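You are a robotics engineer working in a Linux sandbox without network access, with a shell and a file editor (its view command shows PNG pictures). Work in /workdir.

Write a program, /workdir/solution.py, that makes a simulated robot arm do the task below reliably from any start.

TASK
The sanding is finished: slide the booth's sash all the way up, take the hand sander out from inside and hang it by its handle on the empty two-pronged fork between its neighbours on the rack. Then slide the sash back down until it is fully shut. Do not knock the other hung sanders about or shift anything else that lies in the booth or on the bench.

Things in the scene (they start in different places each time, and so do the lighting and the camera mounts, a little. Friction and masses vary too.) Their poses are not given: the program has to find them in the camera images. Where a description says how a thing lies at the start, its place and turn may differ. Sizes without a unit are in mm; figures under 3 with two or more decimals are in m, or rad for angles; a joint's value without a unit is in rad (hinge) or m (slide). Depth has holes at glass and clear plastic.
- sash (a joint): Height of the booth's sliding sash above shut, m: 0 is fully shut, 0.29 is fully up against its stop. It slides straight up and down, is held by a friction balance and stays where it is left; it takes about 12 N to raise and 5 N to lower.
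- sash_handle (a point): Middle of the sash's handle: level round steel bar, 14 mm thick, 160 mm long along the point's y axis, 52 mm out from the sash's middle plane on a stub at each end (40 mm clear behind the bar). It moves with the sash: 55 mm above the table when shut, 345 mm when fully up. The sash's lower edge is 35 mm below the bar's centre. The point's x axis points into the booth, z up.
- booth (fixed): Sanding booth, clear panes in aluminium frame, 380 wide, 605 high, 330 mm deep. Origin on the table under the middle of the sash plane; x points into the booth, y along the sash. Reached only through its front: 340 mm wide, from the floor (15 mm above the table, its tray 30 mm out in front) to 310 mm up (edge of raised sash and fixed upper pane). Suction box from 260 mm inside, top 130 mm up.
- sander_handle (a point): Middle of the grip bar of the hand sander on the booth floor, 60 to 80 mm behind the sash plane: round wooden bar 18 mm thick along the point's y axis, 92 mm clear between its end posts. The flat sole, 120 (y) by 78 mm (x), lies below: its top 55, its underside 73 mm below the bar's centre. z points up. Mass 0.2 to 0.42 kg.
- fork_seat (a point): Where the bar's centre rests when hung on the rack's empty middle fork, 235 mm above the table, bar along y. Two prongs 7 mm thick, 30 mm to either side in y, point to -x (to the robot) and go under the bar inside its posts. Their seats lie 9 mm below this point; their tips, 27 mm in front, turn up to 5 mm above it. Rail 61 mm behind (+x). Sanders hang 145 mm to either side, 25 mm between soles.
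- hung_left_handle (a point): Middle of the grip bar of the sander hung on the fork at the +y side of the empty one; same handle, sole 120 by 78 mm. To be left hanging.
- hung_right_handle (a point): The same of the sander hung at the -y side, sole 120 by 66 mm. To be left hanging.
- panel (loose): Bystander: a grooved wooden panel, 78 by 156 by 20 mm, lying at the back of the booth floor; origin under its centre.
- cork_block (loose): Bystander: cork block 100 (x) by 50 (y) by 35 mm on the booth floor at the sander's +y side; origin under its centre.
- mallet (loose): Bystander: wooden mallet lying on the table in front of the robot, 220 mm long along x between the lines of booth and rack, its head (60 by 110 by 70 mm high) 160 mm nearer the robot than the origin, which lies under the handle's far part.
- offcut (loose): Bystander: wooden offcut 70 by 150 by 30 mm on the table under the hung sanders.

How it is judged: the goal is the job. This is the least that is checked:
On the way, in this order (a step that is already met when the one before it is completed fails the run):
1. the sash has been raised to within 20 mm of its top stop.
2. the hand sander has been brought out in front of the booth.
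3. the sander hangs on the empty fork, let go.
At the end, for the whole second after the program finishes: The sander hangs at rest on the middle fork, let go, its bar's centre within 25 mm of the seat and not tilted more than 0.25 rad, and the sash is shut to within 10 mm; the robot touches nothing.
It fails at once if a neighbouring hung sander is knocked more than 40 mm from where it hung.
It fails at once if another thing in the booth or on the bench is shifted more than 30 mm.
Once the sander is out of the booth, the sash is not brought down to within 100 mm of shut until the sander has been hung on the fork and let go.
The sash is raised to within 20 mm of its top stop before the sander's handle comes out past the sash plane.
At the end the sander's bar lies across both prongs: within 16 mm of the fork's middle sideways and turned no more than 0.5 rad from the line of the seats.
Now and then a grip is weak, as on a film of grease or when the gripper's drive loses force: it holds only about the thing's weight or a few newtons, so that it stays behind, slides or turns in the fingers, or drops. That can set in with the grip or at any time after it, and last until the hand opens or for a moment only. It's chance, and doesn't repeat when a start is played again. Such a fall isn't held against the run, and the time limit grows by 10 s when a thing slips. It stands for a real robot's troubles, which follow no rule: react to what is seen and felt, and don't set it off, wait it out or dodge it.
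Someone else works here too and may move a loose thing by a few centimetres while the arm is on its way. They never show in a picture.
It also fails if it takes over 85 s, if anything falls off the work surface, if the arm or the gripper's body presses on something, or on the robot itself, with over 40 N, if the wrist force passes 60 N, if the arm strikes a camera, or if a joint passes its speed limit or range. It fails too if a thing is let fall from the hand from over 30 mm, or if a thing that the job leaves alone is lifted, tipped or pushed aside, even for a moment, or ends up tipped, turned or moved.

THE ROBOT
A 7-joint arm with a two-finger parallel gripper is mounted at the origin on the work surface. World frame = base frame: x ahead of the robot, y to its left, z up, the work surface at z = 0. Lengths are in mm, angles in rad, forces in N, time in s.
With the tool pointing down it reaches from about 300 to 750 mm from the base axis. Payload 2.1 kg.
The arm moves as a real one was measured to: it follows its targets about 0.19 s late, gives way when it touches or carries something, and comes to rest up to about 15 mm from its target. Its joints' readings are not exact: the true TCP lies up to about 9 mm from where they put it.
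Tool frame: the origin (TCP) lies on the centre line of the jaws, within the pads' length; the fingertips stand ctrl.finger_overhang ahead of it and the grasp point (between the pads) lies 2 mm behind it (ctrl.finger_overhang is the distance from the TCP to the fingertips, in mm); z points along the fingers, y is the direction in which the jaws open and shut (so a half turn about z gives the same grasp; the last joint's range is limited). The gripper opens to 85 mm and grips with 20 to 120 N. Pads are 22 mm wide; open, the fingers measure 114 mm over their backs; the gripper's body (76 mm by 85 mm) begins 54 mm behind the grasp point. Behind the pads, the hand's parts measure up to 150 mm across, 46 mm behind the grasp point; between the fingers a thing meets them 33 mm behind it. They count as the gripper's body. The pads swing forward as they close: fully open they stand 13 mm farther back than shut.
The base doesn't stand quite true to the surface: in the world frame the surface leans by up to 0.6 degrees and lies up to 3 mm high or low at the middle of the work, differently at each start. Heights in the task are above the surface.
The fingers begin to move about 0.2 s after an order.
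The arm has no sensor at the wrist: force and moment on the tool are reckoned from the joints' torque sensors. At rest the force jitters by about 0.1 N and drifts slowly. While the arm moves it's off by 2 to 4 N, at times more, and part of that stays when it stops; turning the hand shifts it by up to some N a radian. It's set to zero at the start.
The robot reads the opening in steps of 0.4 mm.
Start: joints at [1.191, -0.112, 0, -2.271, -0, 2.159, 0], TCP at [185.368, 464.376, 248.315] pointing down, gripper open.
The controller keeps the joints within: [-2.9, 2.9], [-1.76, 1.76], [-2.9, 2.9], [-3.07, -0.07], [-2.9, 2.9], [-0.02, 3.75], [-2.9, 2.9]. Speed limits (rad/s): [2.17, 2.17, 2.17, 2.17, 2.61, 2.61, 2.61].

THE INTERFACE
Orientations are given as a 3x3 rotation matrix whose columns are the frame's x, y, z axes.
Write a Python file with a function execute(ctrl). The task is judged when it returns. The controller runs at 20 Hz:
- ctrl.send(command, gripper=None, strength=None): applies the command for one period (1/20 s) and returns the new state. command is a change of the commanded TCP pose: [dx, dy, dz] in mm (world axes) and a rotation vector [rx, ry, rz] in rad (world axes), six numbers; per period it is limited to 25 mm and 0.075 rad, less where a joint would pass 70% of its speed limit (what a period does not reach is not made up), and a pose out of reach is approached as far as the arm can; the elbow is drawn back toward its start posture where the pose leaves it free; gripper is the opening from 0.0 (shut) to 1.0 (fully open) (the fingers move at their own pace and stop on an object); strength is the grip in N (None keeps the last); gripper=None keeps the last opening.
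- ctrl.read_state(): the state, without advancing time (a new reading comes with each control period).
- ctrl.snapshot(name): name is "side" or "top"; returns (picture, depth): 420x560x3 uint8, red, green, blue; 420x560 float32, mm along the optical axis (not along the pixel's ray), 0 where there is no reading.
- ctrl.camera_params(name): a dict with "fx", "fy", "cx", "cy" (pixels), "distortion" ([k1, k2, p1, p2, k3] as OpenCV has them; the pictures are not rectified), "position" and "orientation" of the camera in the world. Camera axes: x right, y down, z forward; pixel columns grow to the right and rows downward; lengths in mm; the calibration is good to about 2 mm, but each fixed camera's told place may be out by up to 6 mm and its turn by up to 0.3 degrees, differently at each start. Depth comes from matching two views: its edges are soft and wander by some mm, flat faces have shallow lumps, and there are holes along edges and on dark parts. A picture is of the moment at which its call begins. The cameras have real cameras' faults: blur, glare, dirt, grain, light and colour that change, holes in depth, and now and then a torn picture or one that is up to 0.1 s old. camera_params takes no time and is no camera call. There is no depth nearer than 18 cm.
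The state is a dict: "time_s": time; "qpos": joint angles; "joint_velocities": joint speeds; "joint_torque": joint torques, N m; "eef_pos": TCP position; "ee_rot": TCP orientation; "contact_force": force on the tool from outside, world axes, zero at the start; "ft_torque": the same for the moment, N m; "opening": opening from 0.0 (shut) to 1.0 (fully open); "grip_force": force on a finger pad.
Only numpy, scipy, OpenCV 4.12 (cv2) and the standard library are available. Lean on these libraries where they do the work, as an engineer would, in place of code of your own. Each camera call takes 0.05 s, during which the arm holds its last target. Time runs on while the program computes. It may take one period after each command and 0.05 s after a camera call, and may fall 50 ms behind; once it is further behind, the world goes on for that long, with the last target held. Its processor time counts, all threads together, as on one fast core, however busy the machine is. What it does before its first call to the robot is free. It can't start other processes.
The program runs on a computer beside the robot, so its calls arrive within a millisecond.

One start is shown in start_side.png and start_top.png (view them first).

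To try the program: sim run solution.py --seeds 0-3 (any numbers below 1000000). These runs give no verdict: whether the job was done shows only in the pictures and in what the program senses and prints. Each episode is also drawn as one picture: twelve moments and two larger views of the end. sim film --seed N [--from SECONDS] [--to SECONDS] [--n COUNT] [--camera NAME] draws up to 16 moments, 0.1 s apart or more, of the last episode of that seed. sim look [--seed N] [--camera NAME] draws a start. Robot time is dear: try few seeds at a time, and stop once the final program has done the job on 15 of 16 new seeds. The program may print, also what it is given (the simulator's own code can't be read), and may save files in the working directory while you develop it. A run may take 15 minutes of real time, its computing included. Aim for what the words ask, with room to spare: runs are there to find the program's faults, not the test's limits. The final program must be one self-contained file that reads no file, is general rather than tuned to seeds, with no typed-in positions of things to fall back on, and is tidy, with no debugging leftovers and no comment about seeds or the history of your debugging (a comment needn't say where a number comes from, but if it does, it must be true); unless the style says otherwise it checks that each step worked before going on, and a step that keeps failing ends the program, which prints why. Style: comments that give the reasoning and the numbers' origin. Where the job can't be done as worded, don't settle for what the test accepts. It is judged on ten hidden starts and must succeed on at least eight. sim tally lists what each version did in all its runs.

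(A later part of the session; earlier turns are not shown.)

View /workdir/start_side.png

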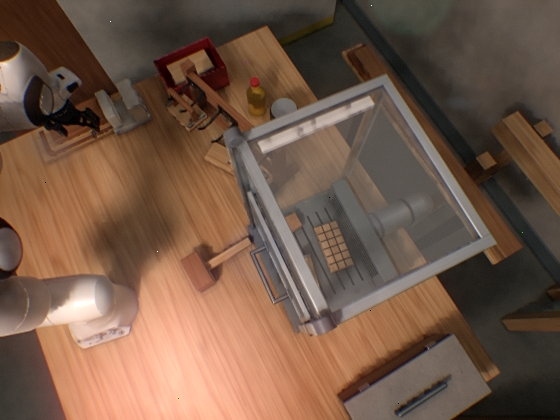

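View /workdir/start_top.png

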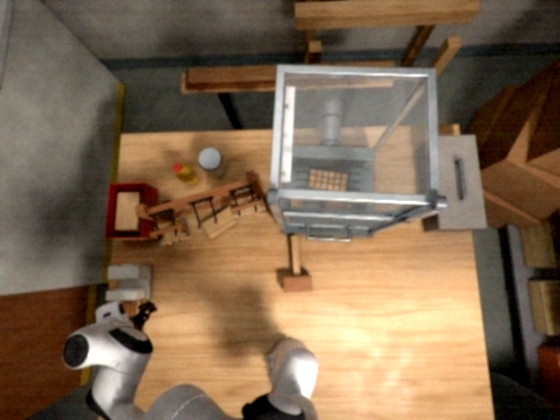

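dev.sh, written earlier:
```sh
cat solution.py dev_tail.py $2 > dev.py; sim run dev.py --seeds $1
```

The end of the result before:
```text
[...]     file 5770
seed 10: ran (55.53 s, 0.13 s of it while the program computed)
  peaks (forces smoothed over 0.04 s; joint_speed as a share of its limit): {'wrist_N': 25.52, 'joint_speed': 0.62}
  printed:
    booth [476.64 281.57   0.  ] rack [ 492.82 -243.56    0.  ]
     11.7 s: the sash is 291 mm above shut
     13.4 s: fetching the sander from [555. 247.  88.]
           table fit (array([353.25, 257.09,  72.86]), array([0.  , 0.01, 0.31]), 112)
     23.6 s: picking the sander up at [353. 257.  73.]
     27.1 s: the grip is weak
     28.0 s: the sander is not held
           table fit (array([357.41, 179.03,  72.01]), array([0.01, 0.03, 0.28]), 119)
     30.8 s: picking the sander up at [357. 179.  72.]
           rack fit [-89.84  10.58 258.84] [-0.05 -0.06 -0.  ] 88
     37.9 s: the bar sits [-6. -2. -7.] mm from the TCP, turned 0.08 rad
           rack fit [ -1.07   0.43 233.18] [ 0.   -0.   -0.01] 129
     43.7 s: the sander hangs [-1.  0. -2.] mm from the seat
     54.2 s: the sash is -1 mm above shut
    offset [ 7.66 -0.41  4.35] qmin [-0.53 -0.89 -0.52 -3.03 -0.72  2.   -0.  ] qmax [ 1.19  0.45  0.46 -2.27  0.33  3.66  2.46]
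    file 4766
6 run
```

```bash
cd /workdir && sed -n 1,520p solution.py
```

```bash
cd /workdir && sed -n 521,1100p solution.py
```

```bash
cd /workdir && sim tally; cat dev_tail.py; cat dev.sh; cat ed.py; cat show.py; ls
```

```text
"""Raise the booth's sash, hang the hand sander on the rack's empty fork, shut the sash.

Plan
  1. Depth from both cameras gives the table, the booth (by its roof frame), the sash
     handle and the rack (by its rail and prongs).
  2. The sash is pulled up until it stalls at its stop; the cameras confirm it.
  3. There is no depth behind the panes, so the sander is found there by colour. To get
     under the raised sash handle the hand must lean far forward and askew to the bar,
     which is no grip for the narrow fork. So the sander is stood on the table in front
     of the booth, measured in depth, and gripped again, square and in the middle.
  4. In front of the fork it is measured in the hand, against the rack in the same
     pictures, so that the errors of cameras and joints cancel. Then it is hung.
  5. The sash is pushed down until it stalls; the cameras confirm it.
Every step is checked by touch or sight, and after a slip the program looks where the
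thing is now and goes on from there.

Units are mm, rad, N and s. Poses are in the table frame: the world frame levelled on the
table. Dimensions are the task's unless a comment says otherwise.
"""
import cv2
import numpy as np
from scipy import ndimage
from scipy.optimize import least_squares
from scipy.spatial.transform import Rotation

DT = 0.05
UP = np.array([0.0, 0.0, 1.0])

# Booth, in its own frame.
SASH_BAR_X, SASH_SHUT_Z, SASH_UP_Z, SASH_BAR_RADIUS = -52.0, 55.0, 345.0, 7.0
FLOOR_Z = 15.0
# Centre line of the roof frame (height, middle, half sizes), measured in depth pictures.
ROOF_Z, ROOF_X, ROOF_HALF = 604.0, 164.0, (154.3, 178.8)

# Rack, in a frame under the empty fork's seat.
SEAT_Z = 235.0
RAIL_TOP, RAIL_X = 265.0, 73.0  # middle of the rail's top face, measured in depth pictures
# Going over the fork, the bar clears the tips if raised more than 14 mm, and the sole
# clears the prongs if raised less than 39 mm.
FORK_LIFT = 26.0

# Sander, about its bar's centre.
BAR_HEIGHT = 73.0
SOLE_CORNERS = np.array([[x, y, -BAR_HEIGHT] for x in (-39, 39) for y in (-60, 60)])

# The hand takes a bar 6 mm behind the TCP, 4 mm deeper than the pads' middle, because too
# deep does no harm and too shallow loses it.
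GRIP_DEPTH = 6.0
GRIP_FORCE = 70.0
EMPTY_GAP = 8.0  # jaws nearer than this hold neither bar (14 and 18 mm thick)
WRIST_RADIUS = 44.0  # measured in depth pictures

FAST, MEDIUM, SLOW = 330.0, 170.0, 45.0  # mm/s: in the open, near things, feeling for contact


class Failure(Exception):
    """A step that cannot be completed; the text says why."""


# ---------------------------------------------------------------- geometry

def turn(axis, angle):
    return Rotation.from_euler(axis, angle).as_matrix()


def turn_between(start, end):
    """Rotation vector, in outer axes, that takes one orientation to another."""
    return Rotation.from_matrix(end @ start.T).as_rotvec()


def turned(rotvec, rot):
    return Rotation.from_rotvec(rotvec).as_matrix() @ rot


def azimuth(p):
    return np.arctan2(p[1], p[0])


def bar_yaw(rot):
    """Turn about the vertical of a sander with this orientation."""
    return np.arctan2(-rot[0, 1], rot[1, 1])


class Frame:
    """An upright frame on the table: origin (x, y, 0), turned by yaw."""

    def __init__(self, x, y, yaw):
        self.origin, self.yaw, self.rot = np.array([x, y, 0.0]), yaw, turn("z", yaw)

    def local(self, points):
        return (points - self.origin) @ self.rot

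    def table(self, points):
        return np.asarray(points, float) @ self.rot.T + self.origin

    @staticmethod
    def mean(frames):
        return Frame(*np.mean([[*f.origin[:2], f.yaw] for f in frames], axis=0))


def table_pose(plane):
    """Rotation and origin, in the world, of the table frame for z = a x + b y + c."""
    return Rotation.from_rotvec([plane[1], -plane[0], 0]).as_matrix(), plane[2] * UP


# ---------------------------------------------------------------- cameras

class Camera:
    """A fixed camera. Levelling it on the table it sees removes its errors of tilt and height."""

    def __init__(self, ctrl, name):
        self.ctrl, self.name = ctrl, name
        p = ctrl.camera_params(name)
        self.matrix = np.array([[p["fx"], 0, p["cx"]], [0, p["fy"], p["cy"]], [0, 0, 1]])
        self.position, self.rot = np.array(p["position"], float), np.array(p["orientation"], float)
        self.undistort = cv2.initUndistortRectifyMap(
            self.matrix, np.array(p["distortion"], float), None, self.matrix, (560, 420), cv2.CV_32FC1)
        u, v = np.meshgrid(np.arange(560), np.arange(420))
        self.rays = np.dstack([u, v, np.ones_like(u)]) @ (self.rot @ np.linalg.inv(self.matrix)).T
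        self.capture()
        self.first_depth = self.depth
        self.plane = self.fit_table()
        rot, origin = table_pose(self.plane)
        self.position, self.rot, self.rays = (self.position - origin) @ rot, rot.T @ self.rot, self.rays @ rot
        self.templates = None

    def capture(self):
        """Take the median of three pictures, which outvotes a torn or stale one."""
        image, depth = (np.maximum(np.minimum(a, b), np.minimum(np.maximum(a, b), c))
                        for a, b, c in zip(*[self.ctrl.snapshot(self.name) for _ in range(3)]))
        self.image = cv2.remap(image, *self.undistort, cv2.INTER_LINEAR)
        self.depth = cv2.remap(depth, *self.undistort, cv2.INTER_NEAREST)

    def heights(self):
        return np.where(self.depth > 0, self.position[2] + self.rays[..., 2] * self.depth, -np.inf)

    def points(self, low, high, mask=True):
        """The depth picture's points between two heights."""
        z = self.heights()
        mask = mask & (z > low) & (z < high)
        return self.position + self.rays[mask] * self.depth[mask, None]

    def fit_table(self):
        p = self.points(-25, 25)[::5]
        p = p[(p[:, 0] > 150) & (np.hypot(p[:, 0], p[:, 1]) < 850)]
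        for limit in (8, 4, 4):
            design = np.c_[p[:, :2], np.ones(len(p))]
            plane = np.linalg.lstsq(design, p[:, 2], rcond=None)[0]
            p = p[abs(p[:, 2] - design @ plane) < limit]
        return plane

    def onto_height(self, points, z):
        """Slide points along their lines of sight to a known height: depth is soft at edges, direction isn't."""
        ray = points - self.position
        return self.position + ray * ((z - self.position[2]) / ray[:, 2:])

    def project(self, points):
        pixels = (points - self.position) @ self.rot @ self.matrix.T
        return (pixels[..., :2] / pixels[..., 2:]).astype(np.float32)


def find_booth(cam, guess=None):
    """Fit the roof frame's rectangle; nothing else in front of the robot is that high."""
    p = cam.points(ROOF_Z - 8, ROOF_Z + 8)[::3]
    p = p[p[:, 0] > 380]
    if len(p) < 100:
        raise Failure("the booth's roof frame is not in the %s picture" % cam.name)
    if guess is None:
        guess = Frame(*(np.percentile(p[:, :2], [3, 97], axis=0).mean(axis=0) - [ROOF_X, 0]), 0.0)

    def off_frame(pose):
        q = Frame(*pose).local(p)
        return np.maximum(abs(q[:, 0] - ROOF_X) - ROOF_HALF[0], abs(q[:, 1]) - ROOF_HALF[1])

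    start = [*guess.origin[:2], guess.yaw]
    return Frame(*least_squares(off_frame, start, loss="soft_l1", f_scale=8, x_scale=[1, 1, 0.005]).x)


def find_rack(cam, booth):
    """Fit a line to the rail, then slide the comb of six prongs along it. None if too little shows."""
    p = cam.points(190, RAIL_TOP + 6)
    p = p[(p[:, 0] > 380) & (np.hypot(p[:, 0], p[:, 1]) < 950) & (abs(booth.local(p)[:, 1]) > 205)]
    rail = cam.onto_height(p[p[:, 2] > RAIL_TOP - 6], RAIL_TOP)
    if len(rail) < 150:
        return None
    rail = rail[abs(rail[:, 1] - np.median(rail[:, 1])) < 140]  # leaves out the end posts
    dx, dy, x, y = cv2.fitLine(rail[:, :2].astype(np.float32), cv2.DIST_HUBER, 10, 0.01, 0.001).ravel()
    frame = Frame(x, y, float(np.arctan(-dx / dy)))

    # Between the hung bars and the rail only prongs are at this height.
    q = frame.local(cam.onto_height(p[p[:, 2] < SEAT_Z + 5], SEAT_Z - 10)) + [RAIL_X, 0, 0]
    seen = q[(q[:, 0] > 22) & (q[:, 0] < 45), 1]
    prongs, shifts = np.add.outer([-145, 0, 145], [-30, 30]).ravel(), np.arange(-70, 70, 0.5)
    support = np.exp(-0.5 * ((seen[:, None, None] - prongs[:, None] - shifts) / 4) ** 2).sum(axis=0)
    best = np.argmax(np.sqrt(support + 1).sum(axis=0))
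    if (support[:, best] > 3).sum() < 5:
        return None
    return Frame(*frame.table([-RAIL_X, shifts[best], 0])[:2], frame.yaw)


# ---------------------------------------------------------------- the sander by colour

# The booth's floor is sampled on a grid that ends short of the cork block, and the
# sander is tried at these places and turns (booth frame).
CELL = 4.0
GRID_X, GRID_Y = np.arange(-20, 170, CELL), np.arange(-156, 97, CELL)
TRY_X, TRY_YAW, TRY_Y = np.arange(0, 121, 10.0), np.linspace(-0.3, 0.3, 7), np.arange(-104, 57, CELL)
SOLE_TOP_Z = FLOOR_Z + 18


def wood_template(eye, x, yaw):
    """The sander's wood as seen from the eye, drawn on the plane of the sole's top, wide enough to slide over TRY_Y."""
    fine = 2
    size = len(GRID_Y) + len(TRY_Y) - 1, len(GRID_X)
    corner = np.array([GRID_Y[0] - np.ptp(TRY_Y) / 2, GRID_X[0]]) - CELL / 2
    image = np.zeros((size[1] * fine, size[0] * fine), np.float32)
    # Sole (less the metal clamps seen at its ends), bar (the reddest part) and posts.
    for xs, ys, zs, warmth in (((-39, 39), (-52, 52), (0,), 1.0), ((-9, 9), (-58, 58), (50, 60), 1.2),
                               ((-9, 9), (46, 58), (0, 55), 1.0), ((-9, 9), (-58, -46), (0, 55), 1.0)):
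        box = Frame(x, TRY_Y.mean(), yaw).table([[a, b, SOLE_TOP_Z + c] for a in xs for b in ys for c in zs])
        flat = eye + (box - eye) * ((SOLE_TOP_Z - eye[2]) / (box[:, 2:] - eye[2]))
        cells = (flat[:, [1, 0]] - corner) * fine / CELL - 0.5
        cv2.fillConvexPoly(image, cv2.convexHull(np.round(cells * 16).astype(np.int32)), warmth, shift=4)
    return cv2.GaussianBlur(cv2.resize(image, size, interpolation=cv2.INTER_AREA), (0, 0), 1.0)


def wood_evidence(cam, booth):
    """Log-likelihood of the sander at each (TRY_X, TRY_YAW, TRY_Y): warm wood on the grey floor.

    The panes veil the floor in bands along y, so each grid row gets its own offset and
    gain. The frame's bars, which do have depth, are masked out.
    """
    x, y = np.meshgrid(GRID_X, GRID_Y, indexing="ij")
    pixels = cam.project(booth.table(np.dstack([x, y, np.full_like(x, SOLE_TOP_Z)])))
    hidden = cv2.dilate((cam.heights() > 130).astype(np.float32), np.ones((3, 3), np.uint8))
    clear = (cv2.remap(hidden, pixels, None, cv2.INTER_LINEAR, borderValue=1) < 0.05).astype(np.float32)
    if clear.sum() < 50:
        return np.zeros((len(TRY_X), len(TRY_YAW), len(TRY_Y)))
    colour = cv2.remap(cv2.GaussianBlur(cam.image.astype(np.float32), (0, 0), 0.5), pixels, None, cv2.INTER_LINEAR) + 10
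    colour /= np.median(colour[clear > 0], axis=0)  # white balance on the floor
    warmth = colour[..., 0] - colour[..., 2]
    count = clear.sum(axis=1, keepdims=True) + 1e-3
    warmth = (warmth - (warmth * clear).sum(axis=1, keepdims=True) / count) * clear
    spread = (warmth ** 2).sum(axis=1, keepdims=True) + count * 0.012 ** 2  # a floor for the grain

    if cam.templates is None:
        eye = booth.local(cam.position)
        cam.templates = np.stack([wood_template(eye, x, yaw) for x in TRY_X for yaw in TRY_YAW], axis=1)

    def slide(templates, rows):
        padded = np.pad(rows, ((0, 0), (len(TRY_Y) - 1,) * 2))
        return templates @ np.lib.stride_tricks.sliding_window_view(padded, len(TRY_Y), axis=1)

    t = cam.templates
    variance = slide(t * t, clear) - slide(t, clear) ** 2 / count[..., None]
    explained = np.maximum(slide(t, warmth), 0) ** 2 / (variance + 0.5) / spread[..., None]
    score = -np.log(1 - np.minimum(explained, 0.97)) * count[..., None] / len(GRID_Y)
    return score.sum(axis=0).reshape(len(TRY_X), len(TRY_YAW), len(TRY_Y))


# ---------------------------------------------------------------- the sander by depth

def sander_samples():
    """Points on the sander, their normals, and points in the air just outside its outline."""
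    ys, xs = np.array([-57, -52, -39, -20, 0, 20, 39, 52, 57]), (-36, -29, -21, 21, 29, 36)
    on = [(x, y, -55, 0, 0, 1) for x in xs for y in ys]
    on += [(x, y, -73, 0, 0, -1) for x in (-33, -11, 11, 33) for y in ys]
    on += [(39 * s, y, -64, s, 0, 0) for s in (-1, 1) for y in ys]
    on += [(x, 59 * s, z, 0, s, 0) for s in (-1, 1) for x, z in
           [(x, -64) for x in xs] + [(0, z) for z in range(-64, 1, 9)]]
    on += [(9 * np.sin(a), y, 9 * np.cos(a), np.sin(a), 0, np.cos(a))
           for a in np.arange(8) * np.pi / 4 for y in 0.95 * ys]
    off = [(43 * s, y, -55) for s in (-1, 1) for y in ys] + [(x, y, -55) for y in (-68, -63, 63, 68) for x in xs]
    off += [(16 * s, y, 2) for s in (-1, 1) for y in ys[1::2]] + [(0, y, 5) for y in (-68, -63, 63, 68)]
    on = np.array(on, np.float32)
    return np.vstack([on[:, :3], np.array(off, np.float32)]), on[:, 3:]


SAMPLES, NORMALS = sander_samples()
# A sander in full view scores about 70 per camera; other things on the bench have scored
# up to 75 from both cameras together.
GOOD_FIT, SURE_FIT = 35.0, 85.0


def depth_score(cam, places, rots, credit=0.0):
    """How well each pose explains the depth picture. Samples hidden behind the arm earn only the credit."""
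    rots = (cam.rot.T @ rots).astype(np.float32)
    centres = ((places - cam.position) @ cam.rot).astype(np.float32)
    u, v, z = (cam.matrix.astype(np.float32) @ (rots @ SAMPLES.T + centres[:, :, None])).transpose(1, 0, 2)
    seen = cv2.remap(cam.depth, u / z, v / z, cv2.INTER_NEAREST)
    beyond = np.where(seen > 0, seen - z, -99)
    solid = np.exp(-0.5 * (beyond / 5) ** 2) - np.clip((beyond - 6) / 10, 0, 1)
    to_eye = -centres / np.linalg.norm(centres, axis=1, keepdims=True)
    facing = np.clip(((to_eye[:, None] @ rots)[:, 0] @ NORMALS.T - 0.4) / 0.4, 0, 1)
    hidden, n = credit * (beyond < -70), len(NORMALS)
    return (facing * (hidden + solid)[:, :n]).sum(axis=1) + 0.6 * (hidden - solid)[:, n:].sum(axis=1)


def refine_pose(score_of, place, rot, spread):
    """Cross-entropy search near a pose (the score has no useful gradient). Returns place, orientation, score.

    Hidden samples get some credit, or the fit would creep out from behind the hand.
    """
    rng = np.random.default_rng(0)
    spread = np.array(spread, float)
    mean, root = np.zeros(6), np.diag(spread)
    for _ in range(8):
        trials = mean + rng.standard_normal((300, 6)) @ root.T
        scores = score_of(place + trials[:, :3], rot @ Rotation.from_rotvec(trials[:, 3:]).as_matrix(), 0.4)
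        best = trials[np.argsort(0.5 * ((trials / spread) ** 2).sum(axis=1) - scores)[:30]]
        step, mean = best - mean, best.mean(axis=0)
        root = np.linalg.cholesky(0.7 * np.cov(best.T) + 0.3 * step.T @ step / len(best) + 1e-3 * np.diag(spread ** 2))
    place, rot = place + mean[:3], rot @ Rotation.from_rotvec(mean[3:]).as_matrix()
    return place, rot, score_of(place[None], rot[None], 0.0)[0]


# Ways the sander can come to rest, and its bar's height then: on its sole, on the sole's
# long edge, on that edge and the bar, and on one end.
RESTING = ((np.eye(3), BAR_HEIGHT), (turn("y", np.pi / 2), 39.0), (turn("y", 2.05), 9.0), (turn("x", np.pi / 2), 60.0))


class Scene:
    """What the two cameras know together."""

    def __init__(self, ctrl):
        self.cams = [Camera(ctrl, "top"), Camera(ctrl, "side")]
        self.plane = np.mean([cam.plane for cam in self.cams], axis=0)
        booths = [find_booth(self.cams[0])]
        booths.append(find_booth(self.cams[1], booths[0]))  # the side camera may see only part of the roof
        self.booth = Frame.mean(booths)
        for cam, booth in zip(self.cams, booths):  # share out the cameras' errors of place
            cam.position = cam.position + self.booth.origin - booth.origin
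        racks = [find_rack(cam, self.booth) for cam in self.cams]
        if not any(racks):
            raise Failure("the rack's rail and prongs are in neither picture")
        self.rack = Frame.mean([rack for rack in racks if rack])
        self.rack_shifts = [(rack or self.rack).origin - self.rack.origin for rack in racks]
        self.clutter = np.vstack([cam.points(14, 100) for cam in self.cams])
        # Where in the booth the sander may be. It starts 60 to 80 mm behind the sash, and
        # shows best now: the raised sash will lie over the upper pane.
        self.belief = self.wood() - 0.5 * ((TRY_X[:, None, None] - 70) / 5) ** 2 / 2

    def look(self):
        for cam in self.cams:
            cam.capture()

    def wood(self):
        return sum(wood_evidence(cam, self.booth) for cam in self.cams)

    def sash_height(self):
        """Height of the sash handle's centre, from the ridge it makes in depth."""
        tops = []
        for cam in self.cams:
            q = self.booth.local(cam.points(35, SASH_UP_Z + 25))
            z = q[(abs(q[:, 0] - SASH_BAR_X) < 12) & (abs(q[:, 1]) < 70), 2]
            if len(z) >= 30:
                tops.append(np.percentile(z, 85))
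        if not tops:
            raise Failure("the sash handle is in neither picture")
        return (np.mean(tops) if np.ptp(tops) < 10 else max(tops)) - SASH_BAR_RADIUS

    def sander_in_booth(self):
        """Place and orientation of the sander behind the panes.

        Earlier evidence counts only up to a cap, so that a clear new picture of a sander
        that has been moved wins over it.
        """
        now = self.wood()
        total = now + np.maximum(self.belief - self.belief.max(), -8) - 0.5 * (TRY_YAW[:, None] / 0.15) ** 2
        total -= 0.5 * ((TRY_X[:, None, None] - TRY_X[self.belief.max(axis=(1, 2)).argmax()]) / 20) ** 2
        self.belief = total
        weight = np.exp(total - total.max())
        weight *= abs(TRY_Y - TRY_Y[total.max(axis=(0, 1)).argmax()]) < 15
        x, yaw, y = (np.average(g, weights=weight) for g in np.meshgrid(TRY_X, TRY_YAW, TRY_Y, indexing="ij"))
        return self.booth.table([x, y, FLOOR_Z + BAR_HEIGHT]), turn("z", self.booth.yaw + yaw)

    def expect_in_booth(self, place=None):
        """Forget where the sander was in the booth; it may have been left at a known place."""
        self.belief = np.zeros_like(self.belief) - 0.5 * ((TRY_X[:, None, None] - 70) / 40) ** 2
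        if place is not None:
            x, y, _ = self.booth.local(place)
            self.belief = self.belief - 0.5 * ((TRY_X[:, None, None] - x) / 12) ** 2 - 0.5 * ((TRY_Y - y) / 20) ** 2

    def score(self, places, rots, credit=0.0):
        return sum(depth_score(cam, places, rots, credit) for cam in self.cams)

    def sander_at_rack(self, place, rot):
        """Refine a pose near the fork, in each picture relative to the rack as that camera sees it.

        A half-hidden sander shows its turn poorly, so the expected one stands unless
        another fits clearly better.
        """
        def score(places, rots, credit):
            return sum(depth_score(cam, places + shift, rots, credit) for cam, shift in zip(self.cams, self.rack_shifts))
        as_expected = refine_pose(score, place, rot, [9, 9, 9, 0.01, 0.04, 0.01])
        otherwise = refine_pose(score, place, rot, [10, 10, 10, 0.15, 0.25, 0.12])
        return otherwise if otherwise[2] > as_expected[2] + 14 else as_expected

    def sander_on_table(self, near, hand):
        """Best pose for the sander among the low things around a place that weren't there at the start, or None."""
        new = np.vstack([cam.points(24, 135, (cam.first_depth == 0) | (cam.depth < cam.first_depth - 12))
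                         for cam in self.cams])
        in_hand = (new - hand[0]) @ hand[1]
        new = new[(np.hypot(*(new - near)[:, :2].T) < 220)
                  & ((np.hypot(in_hand[:, 0], in_hand[:, 1]) > 80) | (in_hand[:, 2] > 25))]
        count, xs, ys = np.histogram2d(new[:, 0], new[:, 1], [np.arange(100, 860, 10), np.arange(-850, 860, 10)])
        density = ndimage.gaussian_filter(count, 2.5)
        peaks = np.argwhere((density == ndimage.maximum_filter(density, 9)) & (density > 0.8))
        shifts = np.array([[x, y, z] for x in range(-36, 37, 12) for y in range(-36, 37, 12) for z in (0, 15, 30)])
        fits = []
        for i, j in sorted(peaks.tolist(), key=lambda peak: -density[tuple(peak)])[:3]:
            for attitude, height in RESTING:
                yaws = np.arange(12 if height == BAR_HEIGHT else 24) * np.pi / 12
                rots = np.repeat(turn("z", yaws[:, None]) @ attitude, len(shifts), axis=0)
                places = np.tile(shifts, (len(yaws), 1)) + [xs[i] + 5, ys[j] + 5, height]
                places[:, :2] += 35 * rots[:, :2, 2]  # the blob's middle lies between bar and sole
                k = self.score(places, rots).argmax()
                fits.append(refine_pose(self.score, places[k], rots[k], [9, 9, 9, 0.2, 0.2, 0.2]))
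                if fits[-1][2] > SURE_FIT:
                    return fits[-1]
        best = max(fits, key=lambda fit: fit[2], default=None)
        return best if best is not None and best[2] > GOOD_FIT else None

    def hand_error(self, hand, shifts=(0, 0)):
        """Where the cameras see the hand's axis, less where the joints put it, in tool axes.

        Depth pictures show a bare cylinder 200 to 240 mm behind the TCP.
        """
        rings = []
        for cam, shift in zip(self.cams, shifts):
            smooth = cv2.morphologyEx(cam.depth, cv2.MORPH_GRADIENT, np.ones((3, 3), np.uint8)) < 25
            q = (cam.points(100, 800, smooth) - shift - hand[0]) @ hand[1]
            rings.append(q[(abs(q[:, 2] + 220) < 20) & (np.hypot(q[:, 0], q[:, 1]) < WRIST_RADIUS + 18), :2])
        ring = np.vstack(rings)
        if len(ring) < 80:
            return np.zeros(3)
        fit = least_squares(lambda c: np.linalg.norm(ring - c, axis=1) - WRIST_RADIUS, [0, 0], loss="soft_l1", f_scale=2)
        return np.r_[np.clip(fit.x, -12, 12), 0]

    def is_free(self, place, radius):
        """Nothing low, in the latest pictures or the first, stands on the table within the radius."""
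        p = np.vstack([self.clutter] + [cam.points(14, 100) for cam in self.cams])
        p = p[self.booth.local(p)[:, 0] < -40]  # not the booth's own tray
        return (np.hypot(*(p - place)[:, :2].T) < radius).sum() < 40

    def was_free(self, place, radius):
        return (np.hypot(*(self.clutter - place)[:, :2].T) < radius).sum() < 40


# ---------------------------------------------------------------- the arm

# The arm is a Franka: these are its published modified DH parameters (a, d, alpha). With
# them and this tool length the start joints give the start TCP.
DH = ((0, 333, 0), (0, 0, -np.pi / 2), (0, 316, np.pi / 2), (82.5, 0, np.pi / 2),
      (-82.5, 384, -np.pi / 2), (0, 0, np.pi / 2), (88, 0, np.pi / 2))
TOOL_LENGTH = 263.5
LAG = 0.19
# Where the hand should be by now, as weights on the latest goals: three periods of delay
# and two stages of lag, fitted to the arm's recorded moves.
RESPONSE = np.r_[0, 0, 0, np.arange(1, 9) * 0.3 ** np.arange(8)]
RESPONSE /= RESPONSE.sum()
# Feedback on the TCP's reading, per period, against sag and joint friction (measured: up
# to 7 mm). Much more gain makes the arm hunt.
GAIN_P, GAIN_I = 0.3, 0.13
# The axes on which that feedback acts; it is off where the hand is to give way.
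FREE, LEVEL, SOFT = np.ones(3), np.array([1.0, 1.0, 0.0]), np.zeros(3)
JOINT_SPEEDS = np.array([2.17] * 4 + [2.61] * 3)


def jacobian(q):
    """Joint rates to TCP velocity (m/s) and angular velocity."""
    t, axes, origins = np.eye(4), [], []
    for (a, d, alpha), angle in zip(DH, q):
        c, s, ca, sa = np.cos(angle), np.sin(angle), np.cos(alpha), np.sin(alpha)
        t = t @ [[c, -s, 0, a], [s * ca, c * ca, -sa, -sa * d], [s * sa, c * sa, ca, ca * d], [0, 0, 0, 1]]
        axes.append(t[:3, 2])
        origins.append(t[:3, 3])
    tcp = origins[-1] + TOOL_LENGTH * axes[-1]
    return np.hstack([np.cross(axes, tcp - origins) / 1000, axes]).T


def most_lean(p):
    """How far the hand at p can lean outward with joints 4 and 6 some 0.05 rad inside their limits."""
    lean = np.radians(np.arange(0, 60, 0.5))
    out = np.hypot(p[0], p[1]) - TOOL_LENGTH * np.sin(lean) - 88 * np.cos(lean)  # shoulder to wrist
    up = p[2] + TOOL_LENGTH * np.cos(lean) - 88 * np.sin(lean) - 333
    span, upper, fore = np.hypot(out, up), np.hypot(316, 82.5), np.hypot(384, 82.5)
    at_elbow = np.arccos(np.clip((upper ** 2 + fore ** 2 - span ** 2) / (2 * upper * fore), -1, 1))
    at_wrist = np.arccos(np.clip((span ** 2 + fore ** 2 - upper ** 2) / (2 * span * fore), -1, 1))
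    q4 = at_elbow - np.pi - np.arctan(82.5 / 316) - np.arctan(82.5 / 384)
    q6 = np.pi / 2 + lean + at_wrist - np.arctan2(up, out) + np.arctan(82.5 / 384)
    allowed = np.logical_and.accumulate((q4 > -3.02) & (q6 < 3.70) & (out > 170))
    return lean[max(allowed.sum() - 1, 0)]


def leaning(p, yaw, lean):
    """Hand pose at p with the jaws across a level bar turned by yaw, leaning straight away from the base.

    Leaning that way keeps the arm in one vertical plane. Leaning sideways near the wrist's
    singularity winds joints 5 and 7 to their limits, and swings the forearm's housing,
    which juts out 130 mm, into the booth.
    """
    lean, around = min(lean, most_lean(p)), azimuth(p)
    yaw = around + (yaw - around + 1.1) % np.pi - 1.1  # of the two grasps, the one within joint 7's range
    z = turn("z", around) @ [np.sin(lean), 0, -np.cos(lean)]
    y = np.cross([-np.sin(yaw), np.cos(yaw), 0], z)
    y /= np.linalg.norm(y)
    return np.array(p, float), np.column_stack([np.cross(y, z), y, z])


def outward_lean(p, rot):
    out, _, up = rot[:, 2] @ turn("z", azimuth(p))
    return np.arctan2(out, -up)


def within_reach(p, rot):
    """A pose at p with this orientation, tipped back toward the vertical if it leans outward too far."""
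    return p, turned(turn("z", azimuth(p))[:, 1] * max(0, outward_lean(p, rot) - most_lean(p)), rot)
```

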